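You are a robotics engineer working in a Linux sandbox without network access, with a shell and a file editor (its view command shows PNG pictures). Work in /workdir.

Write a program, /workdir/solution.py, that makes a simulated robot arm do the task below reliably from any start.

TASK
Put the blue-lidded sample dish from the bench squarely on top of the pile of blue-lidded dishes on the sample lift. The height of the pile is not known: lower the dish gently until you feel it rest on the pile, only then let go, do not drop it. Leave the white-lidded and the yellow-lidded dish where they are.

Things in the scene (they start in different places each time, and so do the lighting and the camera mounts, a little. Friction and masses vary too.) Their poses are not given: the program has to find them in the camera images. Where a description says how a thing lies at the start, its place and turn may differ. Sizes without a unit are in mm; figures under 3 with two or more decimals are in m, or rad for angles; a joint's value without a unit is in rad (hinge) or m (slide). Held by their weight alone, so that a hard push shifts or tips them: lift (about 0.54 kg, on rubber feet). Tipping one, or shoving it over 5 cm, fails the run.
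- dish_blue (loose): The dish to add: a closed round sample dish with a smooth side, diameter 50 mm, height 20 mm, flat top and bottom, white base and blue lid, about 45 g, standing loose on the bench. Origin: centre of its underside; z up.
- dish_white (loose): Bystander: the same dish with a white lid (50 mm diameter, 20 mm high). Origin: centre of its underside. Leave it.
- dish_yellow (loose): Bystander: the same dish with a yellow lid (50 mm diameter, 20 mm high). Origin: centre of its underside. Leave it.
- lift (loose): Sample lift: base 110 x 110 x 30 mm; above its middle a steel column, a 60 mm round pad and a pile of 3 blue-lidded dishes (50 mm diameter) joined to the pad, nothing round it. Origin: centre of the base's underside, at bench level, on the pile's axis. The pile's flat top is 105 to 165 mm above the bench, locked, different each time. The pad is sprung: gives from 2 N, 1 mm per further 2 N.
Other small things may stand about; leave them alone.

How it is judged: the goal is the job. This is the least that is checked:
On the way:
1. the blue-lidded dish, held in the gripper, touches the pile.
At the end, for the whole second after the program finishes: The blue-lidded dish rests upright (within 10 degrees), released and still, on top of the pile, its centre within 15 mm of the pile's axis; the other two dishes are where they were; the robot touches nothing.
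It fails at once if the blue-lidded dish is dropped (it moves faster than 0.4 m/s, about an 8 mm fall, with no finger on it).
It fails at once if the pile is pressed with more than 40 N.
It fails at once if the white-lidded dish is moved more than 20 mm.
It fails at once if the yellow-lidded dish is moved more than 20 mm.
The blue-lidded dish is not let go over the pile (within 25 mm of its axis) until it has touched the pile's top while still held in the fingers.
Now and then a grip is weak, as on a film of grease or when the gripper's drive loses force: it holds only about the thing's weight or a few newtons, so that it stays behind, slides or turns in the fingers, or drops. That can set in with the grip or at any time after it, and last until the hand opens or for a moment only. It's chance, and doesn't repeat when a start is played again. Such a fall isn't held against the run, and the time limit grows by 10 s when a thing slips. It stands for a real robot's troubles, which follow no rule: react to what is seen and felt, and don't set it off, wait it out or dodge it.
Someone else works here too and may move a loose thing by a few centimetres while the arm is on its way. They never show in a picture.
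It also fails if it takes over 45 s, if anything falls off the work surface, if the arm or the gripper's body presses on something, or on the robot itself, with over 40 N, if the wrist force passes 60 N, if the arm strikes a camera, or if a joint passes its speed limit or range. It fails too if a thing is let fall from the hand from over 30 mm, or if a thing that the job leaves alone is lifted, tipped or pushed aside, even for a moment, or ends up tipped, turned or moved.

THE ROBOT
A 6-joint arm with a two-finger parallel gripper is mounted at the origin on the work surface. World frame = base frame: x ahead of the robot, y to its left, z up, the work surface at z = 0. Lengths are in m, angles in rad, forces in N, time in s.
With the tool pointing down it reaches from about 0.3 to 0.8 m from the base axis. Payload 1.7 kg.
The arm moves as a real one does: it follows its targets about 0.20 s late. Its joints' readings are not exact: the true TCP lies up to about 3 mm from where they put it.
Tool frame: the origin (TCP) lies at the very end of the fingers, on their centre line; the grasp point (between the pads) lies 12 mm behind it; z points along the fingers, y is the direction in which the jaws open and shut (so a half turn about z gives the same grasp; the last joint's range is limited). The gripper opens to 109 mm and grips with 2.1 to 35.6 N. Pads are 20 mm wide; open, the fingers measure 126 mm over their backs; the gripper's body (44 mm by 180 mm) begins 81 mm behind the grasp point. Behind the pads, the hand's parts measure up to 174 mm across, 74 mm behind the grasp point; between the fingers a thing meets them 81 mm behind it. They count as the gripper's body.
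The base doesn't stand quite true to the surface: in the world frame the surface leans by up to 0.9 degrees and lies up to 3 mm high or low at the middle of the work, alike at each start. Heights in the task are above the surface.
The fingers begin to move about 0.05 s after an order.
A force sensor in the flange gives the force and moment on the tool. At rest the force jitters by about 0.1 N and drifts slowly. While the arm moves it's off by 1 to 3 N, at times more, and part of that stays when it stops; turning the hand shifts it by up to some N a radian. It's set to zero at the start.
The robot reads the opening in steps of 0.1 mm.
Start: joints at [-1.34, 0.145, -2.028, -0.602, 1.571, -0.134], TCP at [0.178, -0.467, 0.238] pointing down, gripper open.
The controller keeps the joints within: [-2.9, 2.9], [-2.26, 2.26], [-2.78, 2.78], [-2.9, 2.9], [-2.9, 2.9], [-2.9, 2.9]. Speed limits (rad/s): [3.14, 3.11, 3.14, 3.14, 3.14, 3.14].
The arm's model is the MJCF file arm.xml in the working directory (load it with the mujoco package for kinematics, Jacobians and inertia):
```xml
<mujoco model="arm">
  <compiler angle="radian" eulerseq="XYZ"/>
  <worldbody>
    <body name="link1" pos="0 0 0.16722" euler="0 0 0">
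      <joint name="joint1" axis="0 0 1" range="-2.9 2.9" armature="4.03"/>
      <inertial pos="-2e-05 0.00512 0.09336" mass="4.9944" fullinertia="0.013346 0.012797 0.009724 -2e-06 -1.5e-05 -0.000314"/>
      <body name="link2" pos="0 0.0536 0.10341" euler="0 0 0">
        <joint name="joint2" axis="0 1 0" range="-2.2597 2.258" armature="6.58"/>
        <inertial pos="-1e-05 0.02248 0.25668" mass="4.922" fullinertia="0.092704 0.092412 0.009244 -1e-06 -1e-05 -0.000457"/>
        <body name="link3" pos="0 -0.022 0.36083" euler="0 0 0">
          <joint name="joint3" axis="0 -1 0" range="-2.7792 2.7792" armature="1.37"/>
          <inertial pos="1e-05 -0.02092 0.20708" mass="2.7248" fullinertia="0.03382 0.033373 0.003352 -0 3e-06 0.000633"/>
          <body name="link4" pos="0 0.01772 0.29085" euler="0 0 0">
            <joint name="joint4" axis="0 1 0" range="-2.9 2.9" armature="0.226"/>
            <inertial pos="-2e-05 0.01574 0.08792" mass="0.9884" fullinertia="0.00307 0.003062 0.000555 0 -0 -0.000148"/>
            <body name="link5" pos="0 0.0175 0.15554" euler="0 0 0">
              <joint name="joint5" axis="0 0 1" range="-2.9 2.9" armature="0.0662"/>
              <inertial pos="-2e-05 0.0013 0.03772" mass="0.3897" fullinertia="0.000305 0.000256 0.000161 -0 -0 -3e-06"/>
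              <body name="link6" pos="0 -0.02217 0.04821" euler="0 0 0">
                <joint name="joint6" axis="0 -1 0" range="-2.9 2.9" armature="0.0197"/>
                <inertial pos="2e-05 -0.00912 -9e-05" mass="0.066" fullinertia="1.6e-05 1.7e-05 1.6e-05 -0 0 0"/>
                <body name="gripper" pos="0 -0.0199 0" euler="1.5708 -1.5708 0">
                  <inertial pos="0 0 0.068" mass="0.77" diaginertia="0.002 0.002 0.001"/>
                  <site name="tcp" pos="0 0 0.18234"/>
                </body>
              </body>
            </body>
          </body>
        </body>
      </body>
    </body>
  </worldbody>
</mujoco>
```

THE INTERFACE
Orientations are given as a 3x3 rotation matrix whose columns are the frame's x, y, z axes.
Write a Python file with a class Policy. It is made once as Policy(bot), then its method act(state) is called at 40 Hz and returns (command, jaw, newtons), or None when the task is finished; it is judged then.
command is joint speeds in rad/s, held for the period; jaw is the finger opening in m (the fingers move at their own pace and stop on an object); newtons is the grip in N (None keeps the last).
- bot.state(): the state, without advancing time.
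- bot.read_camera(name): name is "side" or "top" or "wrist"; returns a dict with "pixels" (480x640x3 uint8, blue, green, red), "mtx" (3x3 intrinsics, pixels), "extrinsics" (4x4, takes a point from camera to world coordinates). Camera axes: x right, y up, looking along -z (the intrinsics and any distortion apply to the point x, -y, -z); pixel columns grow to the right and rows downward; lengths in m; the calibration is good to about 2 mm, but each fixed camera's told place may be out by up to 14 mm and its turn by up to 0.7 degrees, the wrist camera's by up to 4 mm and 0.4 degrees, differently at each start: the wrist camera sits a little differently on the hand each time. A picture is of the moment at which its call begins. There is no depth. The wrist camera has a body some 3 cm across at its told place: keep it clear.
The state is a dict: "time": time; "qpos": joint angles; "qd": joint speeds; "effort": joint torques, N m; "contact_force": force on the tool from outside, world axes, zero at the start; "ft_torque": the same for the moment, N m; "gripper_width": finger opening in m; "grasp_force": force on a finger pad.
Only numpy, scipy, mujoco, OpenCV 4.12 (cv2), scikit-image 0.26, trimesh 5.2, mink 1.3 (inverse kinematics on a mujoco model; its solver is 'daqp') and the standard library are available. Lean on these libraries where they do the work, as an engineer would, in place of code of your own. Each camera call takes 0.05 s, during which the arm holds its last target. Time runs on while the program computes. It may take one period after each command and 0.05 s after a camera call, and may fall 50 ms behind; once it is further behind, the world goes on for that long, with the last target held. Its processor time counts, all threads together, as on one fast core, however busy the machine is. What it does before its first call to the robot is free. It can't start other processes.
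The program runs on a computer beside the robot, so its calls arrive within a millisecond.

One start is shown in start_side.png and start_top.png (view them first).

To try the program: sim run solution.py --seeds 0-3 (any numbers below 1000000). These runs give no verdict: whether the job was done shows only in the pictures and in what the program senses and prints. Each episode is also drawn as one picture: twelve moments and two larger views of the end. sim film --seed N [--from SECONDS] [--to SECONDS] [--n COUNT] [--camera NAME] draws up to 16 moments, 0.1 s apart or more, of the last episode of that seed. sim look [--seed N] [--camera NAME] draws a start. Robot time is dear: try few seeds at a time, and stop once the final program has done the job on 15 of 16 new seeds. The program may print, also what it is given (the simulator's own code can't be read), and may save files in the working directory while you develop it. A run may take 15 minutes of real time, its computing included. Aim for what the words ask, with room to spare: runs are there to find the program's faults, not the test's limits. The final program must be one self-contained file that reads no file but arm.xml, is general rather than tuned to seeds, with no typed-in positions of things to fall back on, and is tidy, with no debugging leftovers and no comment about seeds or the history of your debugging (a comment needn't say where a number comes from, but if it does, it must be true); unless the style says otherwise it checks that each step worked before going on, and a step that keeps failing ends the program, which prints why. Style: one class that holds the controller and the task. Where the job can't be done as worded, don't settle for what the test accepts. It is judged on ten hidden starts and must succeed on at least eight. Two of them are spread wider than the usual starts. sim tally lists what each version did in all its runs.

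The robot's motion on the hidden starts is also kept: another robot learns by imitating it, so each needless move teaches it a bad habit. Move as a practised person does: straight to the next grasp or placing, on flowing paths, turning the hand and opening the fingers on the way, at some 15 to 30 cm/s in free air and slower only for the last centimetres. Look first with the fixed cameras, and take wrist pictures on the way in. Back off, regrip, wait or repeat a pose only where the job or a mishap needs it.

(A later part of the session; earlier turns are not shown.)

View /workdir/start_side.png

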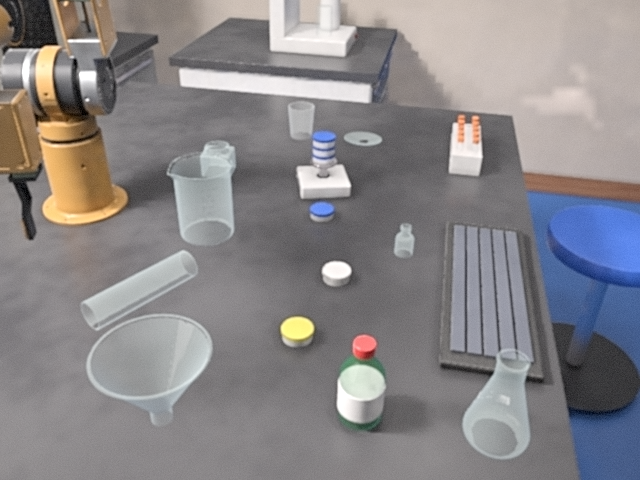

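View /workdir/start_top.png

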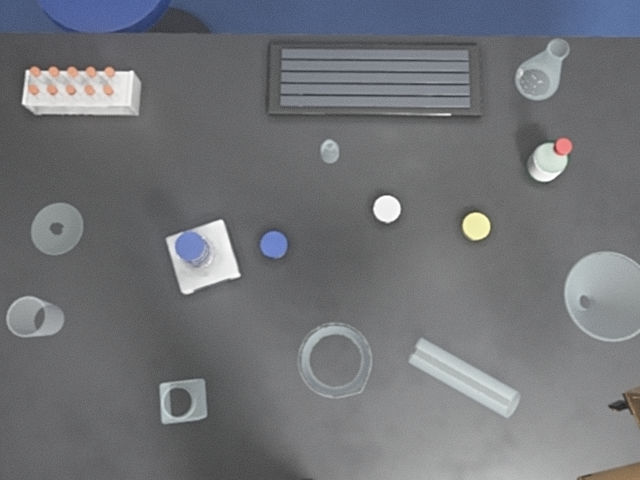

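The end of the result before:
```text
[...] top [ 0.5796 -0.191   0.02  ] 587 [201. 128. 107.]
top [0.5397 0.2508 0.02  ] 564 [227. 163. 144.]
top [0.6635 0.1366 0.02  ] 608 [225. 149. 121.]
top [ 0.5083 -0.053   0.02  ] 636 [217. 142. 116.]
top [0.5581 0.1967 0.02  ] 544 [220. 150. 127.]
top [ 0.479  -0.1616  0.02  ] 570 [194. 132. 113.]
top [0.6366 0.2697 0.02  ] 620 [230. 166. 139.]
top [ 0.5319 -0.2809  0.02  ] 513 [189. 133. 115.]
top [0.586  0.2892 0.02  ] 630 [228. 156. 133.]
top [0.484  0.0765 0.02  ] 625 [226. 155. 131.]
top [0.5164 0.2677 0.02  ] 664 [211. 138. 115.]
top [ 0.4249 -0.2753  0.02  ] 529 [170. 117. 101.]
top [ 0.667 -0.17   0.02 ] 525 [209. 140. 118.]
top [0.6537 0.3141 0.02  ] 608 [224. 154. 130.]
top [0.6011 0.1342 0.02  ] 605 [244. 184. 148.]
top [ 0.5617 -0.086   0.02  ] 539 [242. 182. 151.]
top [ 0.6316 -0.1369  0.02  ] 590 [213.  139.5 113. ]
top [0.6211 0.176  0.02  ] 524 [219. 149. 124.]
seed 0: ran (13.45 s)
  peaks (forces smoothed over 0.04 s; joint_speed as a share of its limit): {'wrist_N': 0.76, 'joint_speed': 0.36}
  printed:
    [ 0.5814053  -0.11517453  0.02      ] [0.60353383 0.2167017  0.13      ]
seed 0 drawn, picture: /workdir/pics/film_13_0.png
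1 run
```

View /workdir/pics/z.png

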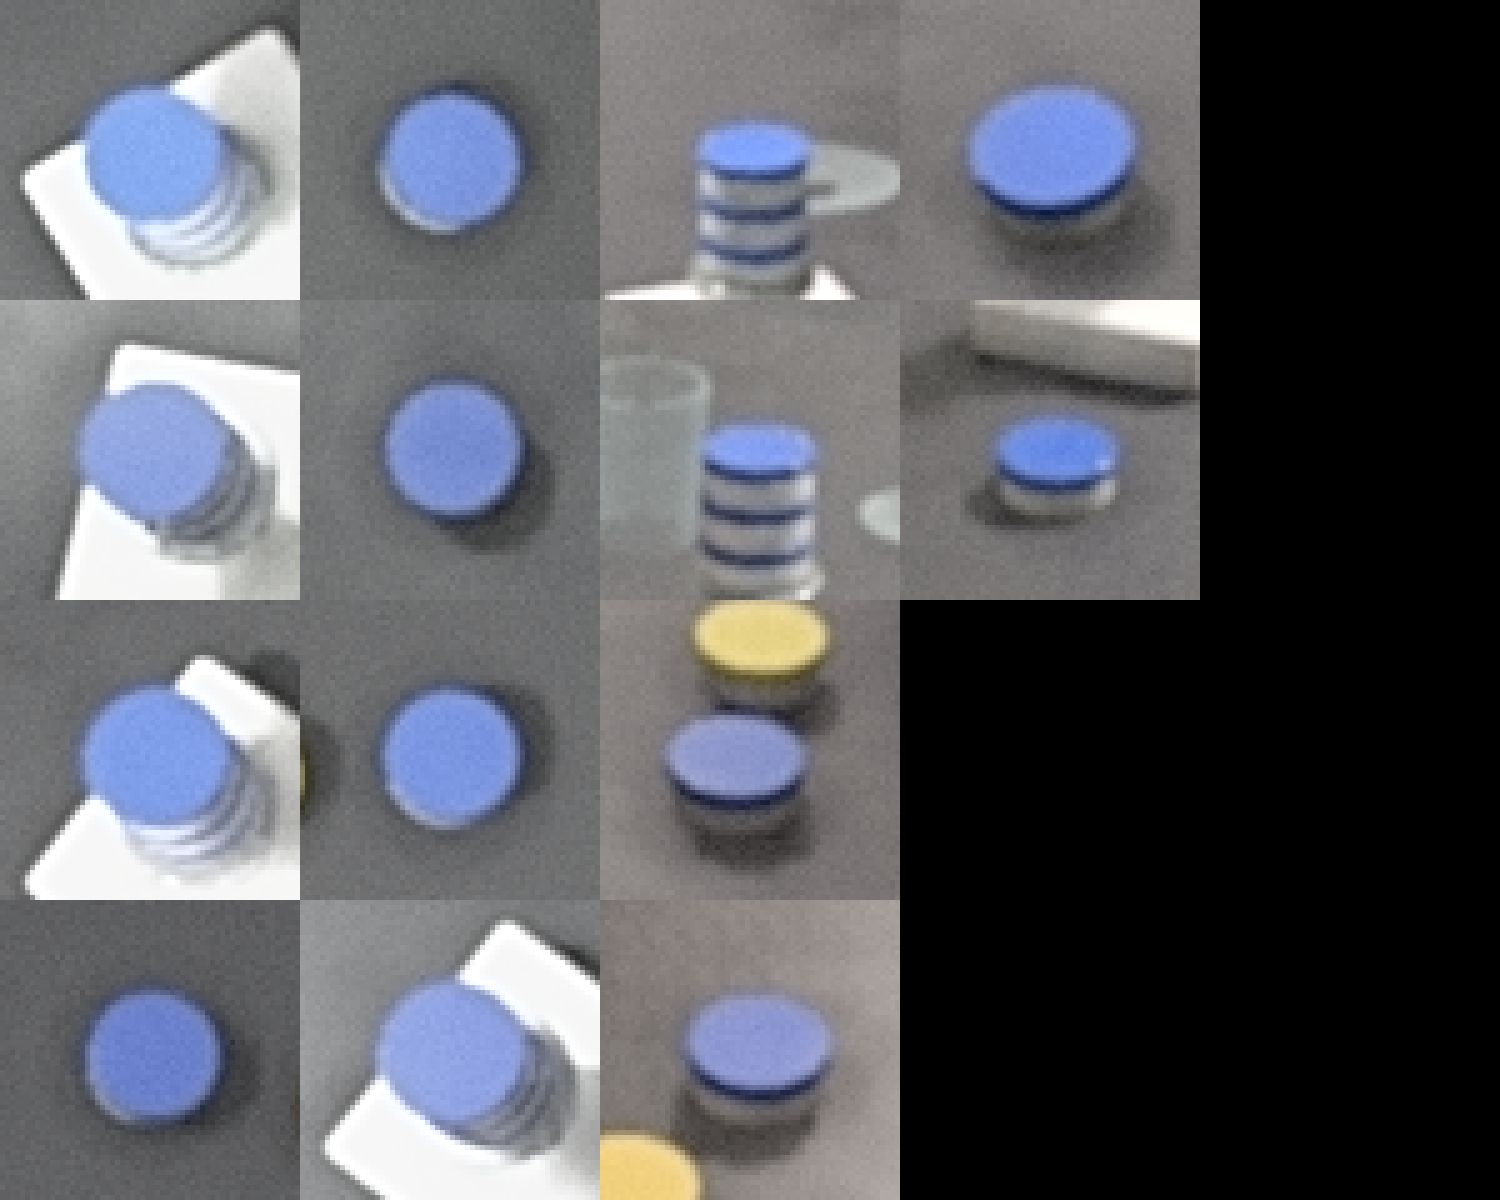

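```bash
cd /workdir; cat > a2.py <<'E'
import pickle,numpy as np,cv2,mujoco
np.set_printoptions(precision=4,suppress=True,linewidth=150)
log,pics=pickle.load(open('d/probe.pkl','rb'))
W=[p for p in pics if p['name']=='wrist'];print(len(W))
ims=[p['pixels'] for p in W]+[W[0]['pixels']*0]*4
cv2.imwrite('pics/w.png',np.vstack([np.hstack(ims[r*4:r*4+4]) for r in range(5)]))
m=mujoco.MjModel.from_xml_path('arm.xml');d=mujoco.MjData(m)
def fk(q):
    d.qpos[:]=q;mujoco.mj_kinematics(m,d)
    T=np.eye(4);T[:3,:3]=d.site_xmat[0].reshape(3,3);T[:3,3]=d.site_xpos[0];return T
for p in W[:8]: print((np.linalg.inv(fk(p['st']['qpos']))@p['extrinsics'])[:3,3])
for i,(st,t,q,v) in enumerate(log):
    if i%6==0 or i>len(log)-55 and i<len(log)-15: print(f"{st['time']:.3f} {t:.3f}",fk(q)[:3,3],fk(st['qpos'])[:3,3],st['contact_force'].round(2),st['gripper_width'],st['grasp_force'])
t=np.array([l[0]['time'] for l in log]);t0=np.array([l[1] for l in log]);Q=np.array([l[0]['qpos'] for l in log]);R=np.array([l[2] for l in log]);V=np.array([l[3] for l in log])
from scipy.optimize import least_squares
from scipy.signal import lfilter
tt=np.arange(0,t[-1],.001)
for j in range(6):
    r=np.interp(tt,np.c_[t0,t0+.0249].ravel(),np.c_[R[:,j],R[:,j]+V[:,j]/40].ravel())
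    def f(x):
        y=r-r[0]
        for tau in x[1:3]:
            a=np.exp(-.001/tau);y=lfilter([1-a],[1,-a],y)
        return np.interp(t-x[0],tt,y)+r[0]-Q[:,j]
    o=least_squares(f,[.08,.08,.03],bounds=(1e-4,1));print(j,o.x,o.fun.std(),abs(o.fun).max())
E
python a2.py
```

View /workdir/pics/w.png

```text
21
[ 0.0762 -0.0238 -0.1636]
[ 0.0762 -0.0238 -0.1636]
[ 0.0762 -0.0238 -0.1636]
[ 0.0762 -0.0238 -0.1636]
[ 0.0762 -0.0238 -0.1636]
[ 0.0762 -0.0238 -0.1636]
[ 0.0762 -0.0238 -0.1636]
[ 0.0762 -0.0238 -0.1636]
0.000 0.100 [ 0.1783 -0.4666  0.2377] [ 0.1783 -0.4666  0.2377] [0. 0. 0.] 0.108747 0.0
0.250 0.250 [ 0.1803 -0.4649  0.2376] [ 0.1783 -0.4666  0.2377] [-0.1  -0.23 -0.01] 0.108747 0.0
0.400 0.400 [ 0.1926 -0.4542  0.237 ] [ 0.1797 -0.4656  0.2384] [-1.03 -0.47  0.63] 0.108747 0.0
0.550 0.550 [ 0.22   -0.4303  0.2358] [ 0.1906 -0.4562  0.2378] [-1.14 -0.17 -1.44] 0.108747 0.0
0.700 0.700 [ 0.2629 -0.3929  0.234 ] [ 0.2153 -0.4354  0.2368] [-2.28 -0.73 -0.07] 0.108747 0.0
0.850 0.850 [ 0.318  -0.3448  0.2315] [ 0.2547 -0.4023  0.2355] [-0.35 -2.32  0.21] 0.108747 0.0
1.000 1.000 [ 0.3798 -0.2909  0.2288] [ 0.3067 -0.3583  0.2339] [-0.37 -0.21 -2.16] 0.108747 0.0
1.150 1.150 [ 0.4417 -0.237   0.2261] [ 0.3648 -0.3055  0.2318] [ 0.51  0.12 -0.37] 0.108747 0.0
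1.300 1.300 [ 0.4968 -0.1889  0.2237] [ 0.4256 -0.2531  0.2297] [-2.53 -0.24 -0.73] 0.108747 0.0
1.450 1.450 [ 0.5397 -0.1516  0.2218] [ 0.4827 -0.2049  0.2289] [-0.19 -1.76 -0.29] 0.108747 0.0
1.600 1.600 [ 0.5671 -0.1276  0.2206] [ 0.5275 -0.1641  0.2262] [0.28 1.96 0.16] 0.108747 0.0
1.750 1.750 [ 0.5794 -0.117   0.2201] [ 0.5582 -0.1357  0.2243] [ 0.16  1.54 -0.93] 0.108747 0.0
1.900 1.900 [ 0.5814 -0.1152  0.22  ] [ 0.5742 -0.1208  0.2231] [ 0.53  0.2  -0.23] 0.108747 0.0
2.050 2.050 [ 0.5814 -0.1152  0.22  ] [ 0.5798 -0.1167  0.2223] [ 0.25  0.22 -0.54] 0.108747 0.0
2.200 2.200 [ 0.5814 -0.1152  0.22  ] [ 0.5811 -0.1161  0.2218] [-0.83  0.21 -0.58] 0.108747 0.0
2.350 2.350 [ 0.5814 -0.1152  0.22  ] [ 0.5816 -0.1158  0.2214] [-0.61  0.06 -0.39] 0.108747 0.0
2.500 2.500 [ 0.5814 -0.1152  0.22  ] [ 0.5817 -0.1155  0.2211] [-0.75  0.07 -0.39] 0.108747 0.0
2.650 2.650 [ 0.5814 -0.1152  0.22  ] [ 0.5818 -0.1154  0.221 ] [-0.18  0.12 -0.59] 0.108747 0.0
2.850 2.850 [ 0.5814 -0.1152  0.2191] [ 0.5818 -0.1153  0.2209] [-0.62 -0.11 -0.51] 0.108747 0.0
3.050 3.050 [ 0.5814 -0.1152  0.209 ] [ 0.5817 -0.1153  0.219 ] [-0.03 -0.07 -0.21] 0.108747 0.0
3.250 3.250 [ 0.5814 -0.1152  0.1843] [ 0.583  -0.1157  0.2071] [ 0.11 -0.28  1.04] 0.108747 0.0
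3.400 3.400 [ 0.5814 -0.1152  0.1482] [ 0.5829 -0.1157  0.1882] [-1.05 -0.38  1.43] 0.108747 0.0
3.600 3.600 [ 0.5814 -0.1152  0.1089] [ 0.5826 -0.1155  0.1499] [-1.24  0.15 -1.51] 0.108747 0.0
3.800 3.800 [ 0.5814 -0.1152  0.0759] [ 0.5826 -0.1156  0.1083] [ 0.35 -0.49  0.26] 0.108747 0.0
4.000 4.000 [ 0.5814 -0.1152  0.056 ] [ 0.5825 -0.1155  0.0752] [-1.23  1.03 -0.33] 0.108747 0.0
4.150 4.150 [ 0.5814 -0.1152  0.0501] [ 0.5819 -0.1153  0.0593] [-0.09 -0.03 -0.27] 0.108747 0.0
4.350 4.350 [ 0.5814 -0.1152  0.05  ] [ 0.5822 -0.1154  0.0524] [-0.3  -0.28 -0.68] 0.108747 0.0
4.500 4.500 [ 0.5814 -0.1152  0.05  ] [ 0.5825 -0.1155  0.052 ] [-0.11  0.05 -0.17] 0.108747 0.0
4.650 4.650 [ 0.5814 -0.1152  0.05  ] [ 0.5823 -0.1155  0.0515] [-0.23  0.18 -0.22] 0.108747 0.0
4.800 4.800 [ 0.5814 -0.1152  0.05  ] [ 0.5822 -0.1154  0.0511] [-0.33  0.13 -0.28] 0.108747 0.0
4.950 4.950 [ 0.5814 -0.1152  0.05  ] [ 0.5821 -0.1154  0.0509] [-0.25  0.26 -0.21] 0.108747 0.0
5.150 5.150 [ 0.5814 -0.1152  0.0501] [ 0.5821 -0.1154  0.0508] [-0.61  0.08 -0.23] 0.108747 0.0
5.300 5.300 [ 0.5814 -0.1152  0.0567] [ 0.5821 -0.1154  0.0508] [-0.35  0.19 -0.26] 0.091719 0.0
5.450 5.450 [ 0.5814 -0.1152  0.0789] [ 0.5814 -0.1152  0.0538] [-0.45 -0.12 -0.56] 0.06849899999999999 0.0
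5.600 5.600 [ 0.5814 -0.1152  0.1159] [ 0.5795 -0.1146  0.0718] [-0.73  0.55 -0.36] 0.051342 0.0
5.750 5.750 [ 0.5814 -0.1152  0.1598] [ 0.5795 -0.1146  0.1043] [ 0.19 -0.81 -0.09] 0.050052 0.0
5.900 5.900 [ 0.5814 -0.1152  0.2001] [ 0.5807 -0.1149  0.1463] [-0.41 -2.19  1.08] 0.050052 0.0
6.050 6.050 [ 0.5814 -0.1152  0.2277] [ 0.5815 -0.1152  0.1875] [-0.13  0.22  0.26] 0.050052 0.0
6.200 6.200 [ 0.5814 -0.1152  0.239 ] [ 0.5816 -0.1152  0.2181] [-0.18 -0.09  0.64] 0.050052 0.0
6.400 6.400 [ 0.5814 -0.1151  0.24  ] [ 0.5811 -0.1151  0.2358] [-0.27 -0.05 -0.48] 0.050052 0.0
6.600 6.600 [ 0.5816 -0.1123  0.24  ] [ 0.5812 -0.1147  0.2386] [-0.38 -0.19 -0.37] 0.050052 0.0
6.750 6.750 [ 0.5823 -0.1017  0.24  ] [ 0.5817 -0.1123  0.2397] [-0.26 -0.15 -0.16] 0.050052 0.0
6.950 6.950 [ 0.5837 -0.0808  0.24  ] [ 0.5838 -0.1013  0.2421] [-0.76 -0.6   0.43] 0.050052 0.0
7.150 7.150 [ 0.5858 -0.0496  0.24  ] [ 0.5849 -0.0777  0.2416] [0.28 0.48 1.25] 0.050052 0.0
7.350 7.350 [ 0.5884 -0.0098  0.24  ] [ 0.5864 -0.0434  0.2406] [ 1.05 -0.1   0.99] 0.050052 0.0
7.500 7.500 [0.5914 0.0352 0.24  ] [ 0.5879 -0.0136  0.2406] [-0.29 -0.23  0.39] 0.050052 0.0
7.700 7.700 [0.5945 0.0817 0.24  ] [0.5905 0.0342 0.2428] [-0.48  0.37 -1.23] 0.050052 0.0
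7.900 7.900 [0.5974 0.1254 0.24  ] [0.5943 0.0841 0.2433] [-0.05  1.8   0.91] 0.050052 0.0
8.100 8.100 [0.5999 0.1626 0.24  ] [0.5972 0.1295 0.2434] [0.08 0.54 0.7 ] 0.050052 0.0
8.250 8.250 [0.6018 0.1905 0.24  ] [0.599  0.1578 0.243 ] [-0.03 -1.2  -0.03] 0.050052 0.0
8.450 8.450 [0.6029 0.2079 0.24  ] [0.6018 0.1884 0.2413] [-1.12  0.02  0.35] 0.050052 0.0
8.650 8.650 [0.6035 0.2155 0.24  ] [0.6033 0.207  0.241 ] [-0.3  -1.36 -0.7 ] 0.050052 0.0
8.850 8.850 [0.6035 0.2167 0.24  ] [0.6038 0.2146 0.241 ] [-0.49  0.31 -0.5 ] 0.050052 0.0
9.000 9.000 [0.6035 0.2167 0.24  ] [0.6039 0.2161 0.2411] [-0.46 -0.49  0.12] 0.050052 0.0
9.150 9.150 [0.6035 0.2167 0.24  ] [0.604  0.2164 0.2411] [-0.45 -0.52 -0.08] 0.050052 0.0
9.300 9.300 [0.6035 0.2167 0.24  ] [0.604  0.2166 0.241 ] [-0.43 -0.56  0.05] 0.050052 0.0
9.450 9.450 [0.6035 0.2167 0.24  ] [0.604  0.2167 0.241 ] [-0.43 -0.4  -0.08] 0.050052 0.0
9.600 9.600 [0.6035 0.2167 0.24  ] [0.6039 0.2168 0.241 ] [-0.34 -0.5   0.1 ] 0.050052 0.0
9.800 9.800 [0.6035 0.2167 0.2382] [0.6039 0.2168 0.241 ] [-0.39 -0.35 -0.14] 0.050052 0.0
9.950 9.950 [0.6035 0.2167 0.2227] [0.604  0.2168 0.2395] [-0.62 -0.24  0.23] 0.050052 0.0
10.100 10.100 [0.6035 0.2167 0.2005] [0.6051 0.2171 0.2282] [0.74 0.24 1.  ] 0.050052 0.0
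10.250 10.250 [0.6035 0.2167 0.1903] [0.6042 0.2169 0.2071] [-1.68  0.6   0.13] 0.050052 0.0
10.400 10.400 [0.6035 0.2167 0.19  ] [0.6038 0.2168 0.194 ] [-0.51  0.78 -0.13] 0.050052 0.0
10.550 10.550 [0.6035 0.2167 0.19  ] [0.6042 0.2169 0.1921] [-0.08  0.54  0.2 ] 0.050052 0.0
10.700 10.700 [0.6035 0.2167 0.19  ] [0.6043 0.2169 0.192 ] [0.15 0.36 0.33] 0.050052 0.0
10.750 10.750 [0.6035 0.2167 0.19  ] [0.6042 0.2169 0.192 ] [-0.49  0.41  0.35] 0.050052 0.0
10.775 10.775 [0.6035 0.2167 0.19  ] [0.6042 0.2169 0.1919] [-0.24  0.39  0.36] 0.050052 0.0
10.800 10.850 [0.6035 0.2167 0.19  ] [0.6042 0.2169 0.1919] [-0.37  0.24  0.38] 0.050052 0.0
10.875 10.875 [0.6035 0.2167 0.1905] [0.6041 0.2169 0.1915] [-0.33  0.3   0.45] 0.050052 0.0
10.900 10.900 [0.6035 0.2167 0.191 ] [0.6041 0.2169 0.1913] [0.04 0.41 0.47] 0.050052 0.0
10.925 10.925 [0.6035 0.2167 0.1915] [0.6041 0.2169 0.1912] [-0.26  0.28 -0.07] 0.050052 0.0
10.950 10.950 [0.6035 0.2167 0.192 ] [0.6041 0.2168 0.1912] [-0.2   0.44  0.08] 0.050052 0.0
10.975 10.975 [0.6035 0.2167 0.1925] [0.6041 0.2169 0.1912] [-0.18  0.11  0.27] 0.050052 0.0
11.000 11.000 [0.6035 0.2167 0.193 ] [0.6041 0.2169 0.1912] [ 0.02  0.46 -0.13] 0.050052 0.0
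11.025 11.025 [0.6035 0.2167 0.1935] [0.6041 0.2169 0.1912] [-0.33  0.51  0.19] 0.050052 0.0
11.050 11.050 [0.6035 0.2167 0.194 ] [0.6041 0.2169 0.1912] [-0.17  0.46  0.17] 0.050052 0.0
11.075 11.075 [0.6035 0.2167 0.1945] [0.6041 0.2168 0.1912] [-0.45  0.5  -0.12] 0.050052 0.0
11.100 11.100 [0.6035 0.2167 0.195 ] [0.6041 0.2169 0.1912] [-0.22  0.11  0.11] 0.050052 0.0
11.125 11.125 [0.6035 0.2167 0.1955] [0.6041 0.2169 0.1912] [-0.22  0.28  0.03] 0.050052 0.0
11.150 11.150 [0.6035 0.2167 0.196 ] [0.6041 0.2168 0.1912] [-0.2   0.46  0.  ] 0.050052 0.0
11.175 11.175 [0.6035 0.2167 0.1965] [0.6038 0.2168 0.191 ] [-0.8   0.4   0.14] 0.050052 0.0
11.200 11.200 [0.6035 0.2167 0.197 ] [0.6034 0.2167 0.1906] [-0.69  0.8  -0.7 ] 0.050052 0.0
11.225 11.225 [0.6035 0.2167 0.1975] [0.6029 0.2166 0.1904] [-0.27  0.33 -0.37] 0.050052 0.0
11.250 11.250 [0.6035 0.2167 0.198 ] [0.6026 0.2165 0.1904] [-0.45  0.17 -0.55] 0.050052 0.0
11.275 11.275 [0.6035 0.2167 0.1985] [0.6025 0.2165 0.1909] [-1.14  0.13 -0.43] 0.050052 0.0
11.300 11.300 [0.6035 0.2167 0.199 ] [0.6026 0.2165 0.1916] [-0.85 -0.31 -0.21] 0.050052 0.0
11.325 11.325 [0.6035 0.2167 0.1995] [0.6028 0.2165 0.1925] [-1.22 -0.29 -0.68] 0.050052 0.0
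11.350 11.350 [0.6035 0.2167 0.2   ] [0.603  0.2166 0.1936] [-0.88  0.24 -0.35] 0.050052 0.0
11.375 11.375 [0.6035 0.2167 0.2   ] [0.6032 0.2166 0.1947] [-0.39 -0.46 -0.32] 0.050052 0.0
11.400 11.400 [0.6035 0.2167 0.2   ] [0.6034 0.2167 0.1957] [-0.18 -0.16 -0.45] 0.050052 0.0
11.425 11.425 [0.6035 0.2167 0.2   ] [0.6036 0.2167 0.1967] [ 0.05 -0.71 -1.48] 0.050052 0.0
11.450 11.450 [0.6035 0.2167 0.2   ] [0.6037 0.2168 0.1976] [-0.21 -0.17 -1.12] 0.050052 0.0
11.475 11.475 [0.6035 0.2167 0.2   ] [0.6038 0.2168 0.1984] [-0.01  0.07 -1.63] 0.050052 0.0
11.500 11.500 [0.6035 0.2167 0.2   ] [0.6039 0.2168 0.199 ] [-0.33  0.15 -1.39] 0.050052 0.0
11.525 11.525 [0.6035 0.2167 0.2   ] [0.604  0.2168 0.1995] [-0.33  0.1  -0.64] 0.050052 0.0
11.550 11.550 [0.6035 0.2167 0.2   ] [0.604  0.2168 0.1999] [-0.03  0.51 -0.28] 0.050052 0.0
11.575 11.575 [0.6035 0.2167 0.2   ] [0.604  0.2168 0.2002] [-0.11  0.3  -0.26] 0.050052 0.0
11.600 11.600 [0.6035 0.2167 0.2   ] [0.604  0.2168 0.2003] [-0.35  0.35 -0.3 ] 0.050052 0.0
11.625 11.625 [0.6035 0.2167 0.2   ] [0.604  0.2168 0.2004] [-0.36  0.29  0.01] 0.050052 0.0
11.650 11.650 [0.6035 0.2167 0.2   ] [0.6039 0.2168 0.2005] [-0.16  0.53 -0.08] 0.050052 0.0
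11.675 11.675 [0.6035 0.2167 0.2   ] [0.6039 0.2168 0.2005] [-0.3  -0.08 -0.31] 0.050052 0.0
11.700 11.700 [0.6035 0.2167 0.2   ] [0.6039 0.2168 0.2005] [-0.2   0.23 -0.57] 0.050052 0.0
11.725 11.725 [0.6035 0.2167 0.2   ] [0.6039 0.2168 0.2005] [-0.14  0.28 -0.22] 0.050052 0.0
11.750 11.750 [0.6035 0.2167 0.2   ] [0.6039 0.2168 0.2005] [ 0.02  0.04 -0.32] 0.050052 0.0
11.800 11.800 [0.6035 0.2167 0.2   ] [0.6039 0.2168 0.2005] [ 0.16  0.41 -0.25] 0.050052 0.0
11.950 11.950 [0.6035 0.2167 0.2   ] [0.6039 0.2168 0.2007] [ 0.35  0.21 -0.74] 0.050052 0.0
12.100 12.100 [0.6035 0.2167 0.2   ] [0.604  0.2168 0.2009] [ 0.04  0.09 -0.72] 0.050052 0.0
0 [0.0575 0.0842 0.048 ] 0.0005433531654909548 0.0018474121265321664
1 [0.1023 0.092  0.0057] 0.002582209188174958 0.007583823775930532
2 [0.0966 0.1103 0.0001] 0.001861899400176972 0.005167666268619975
3 [0.073  0.1171 0.0099] 0.002421519050015085 0.007833230530846391
4 [0.08 0.08 0.03] 1.763327758107097e-05 5.562725379570921e-05
5 [0.0319 0.1046 0.053 ] 0.0002467473624414779 0.0015976929701435882
```

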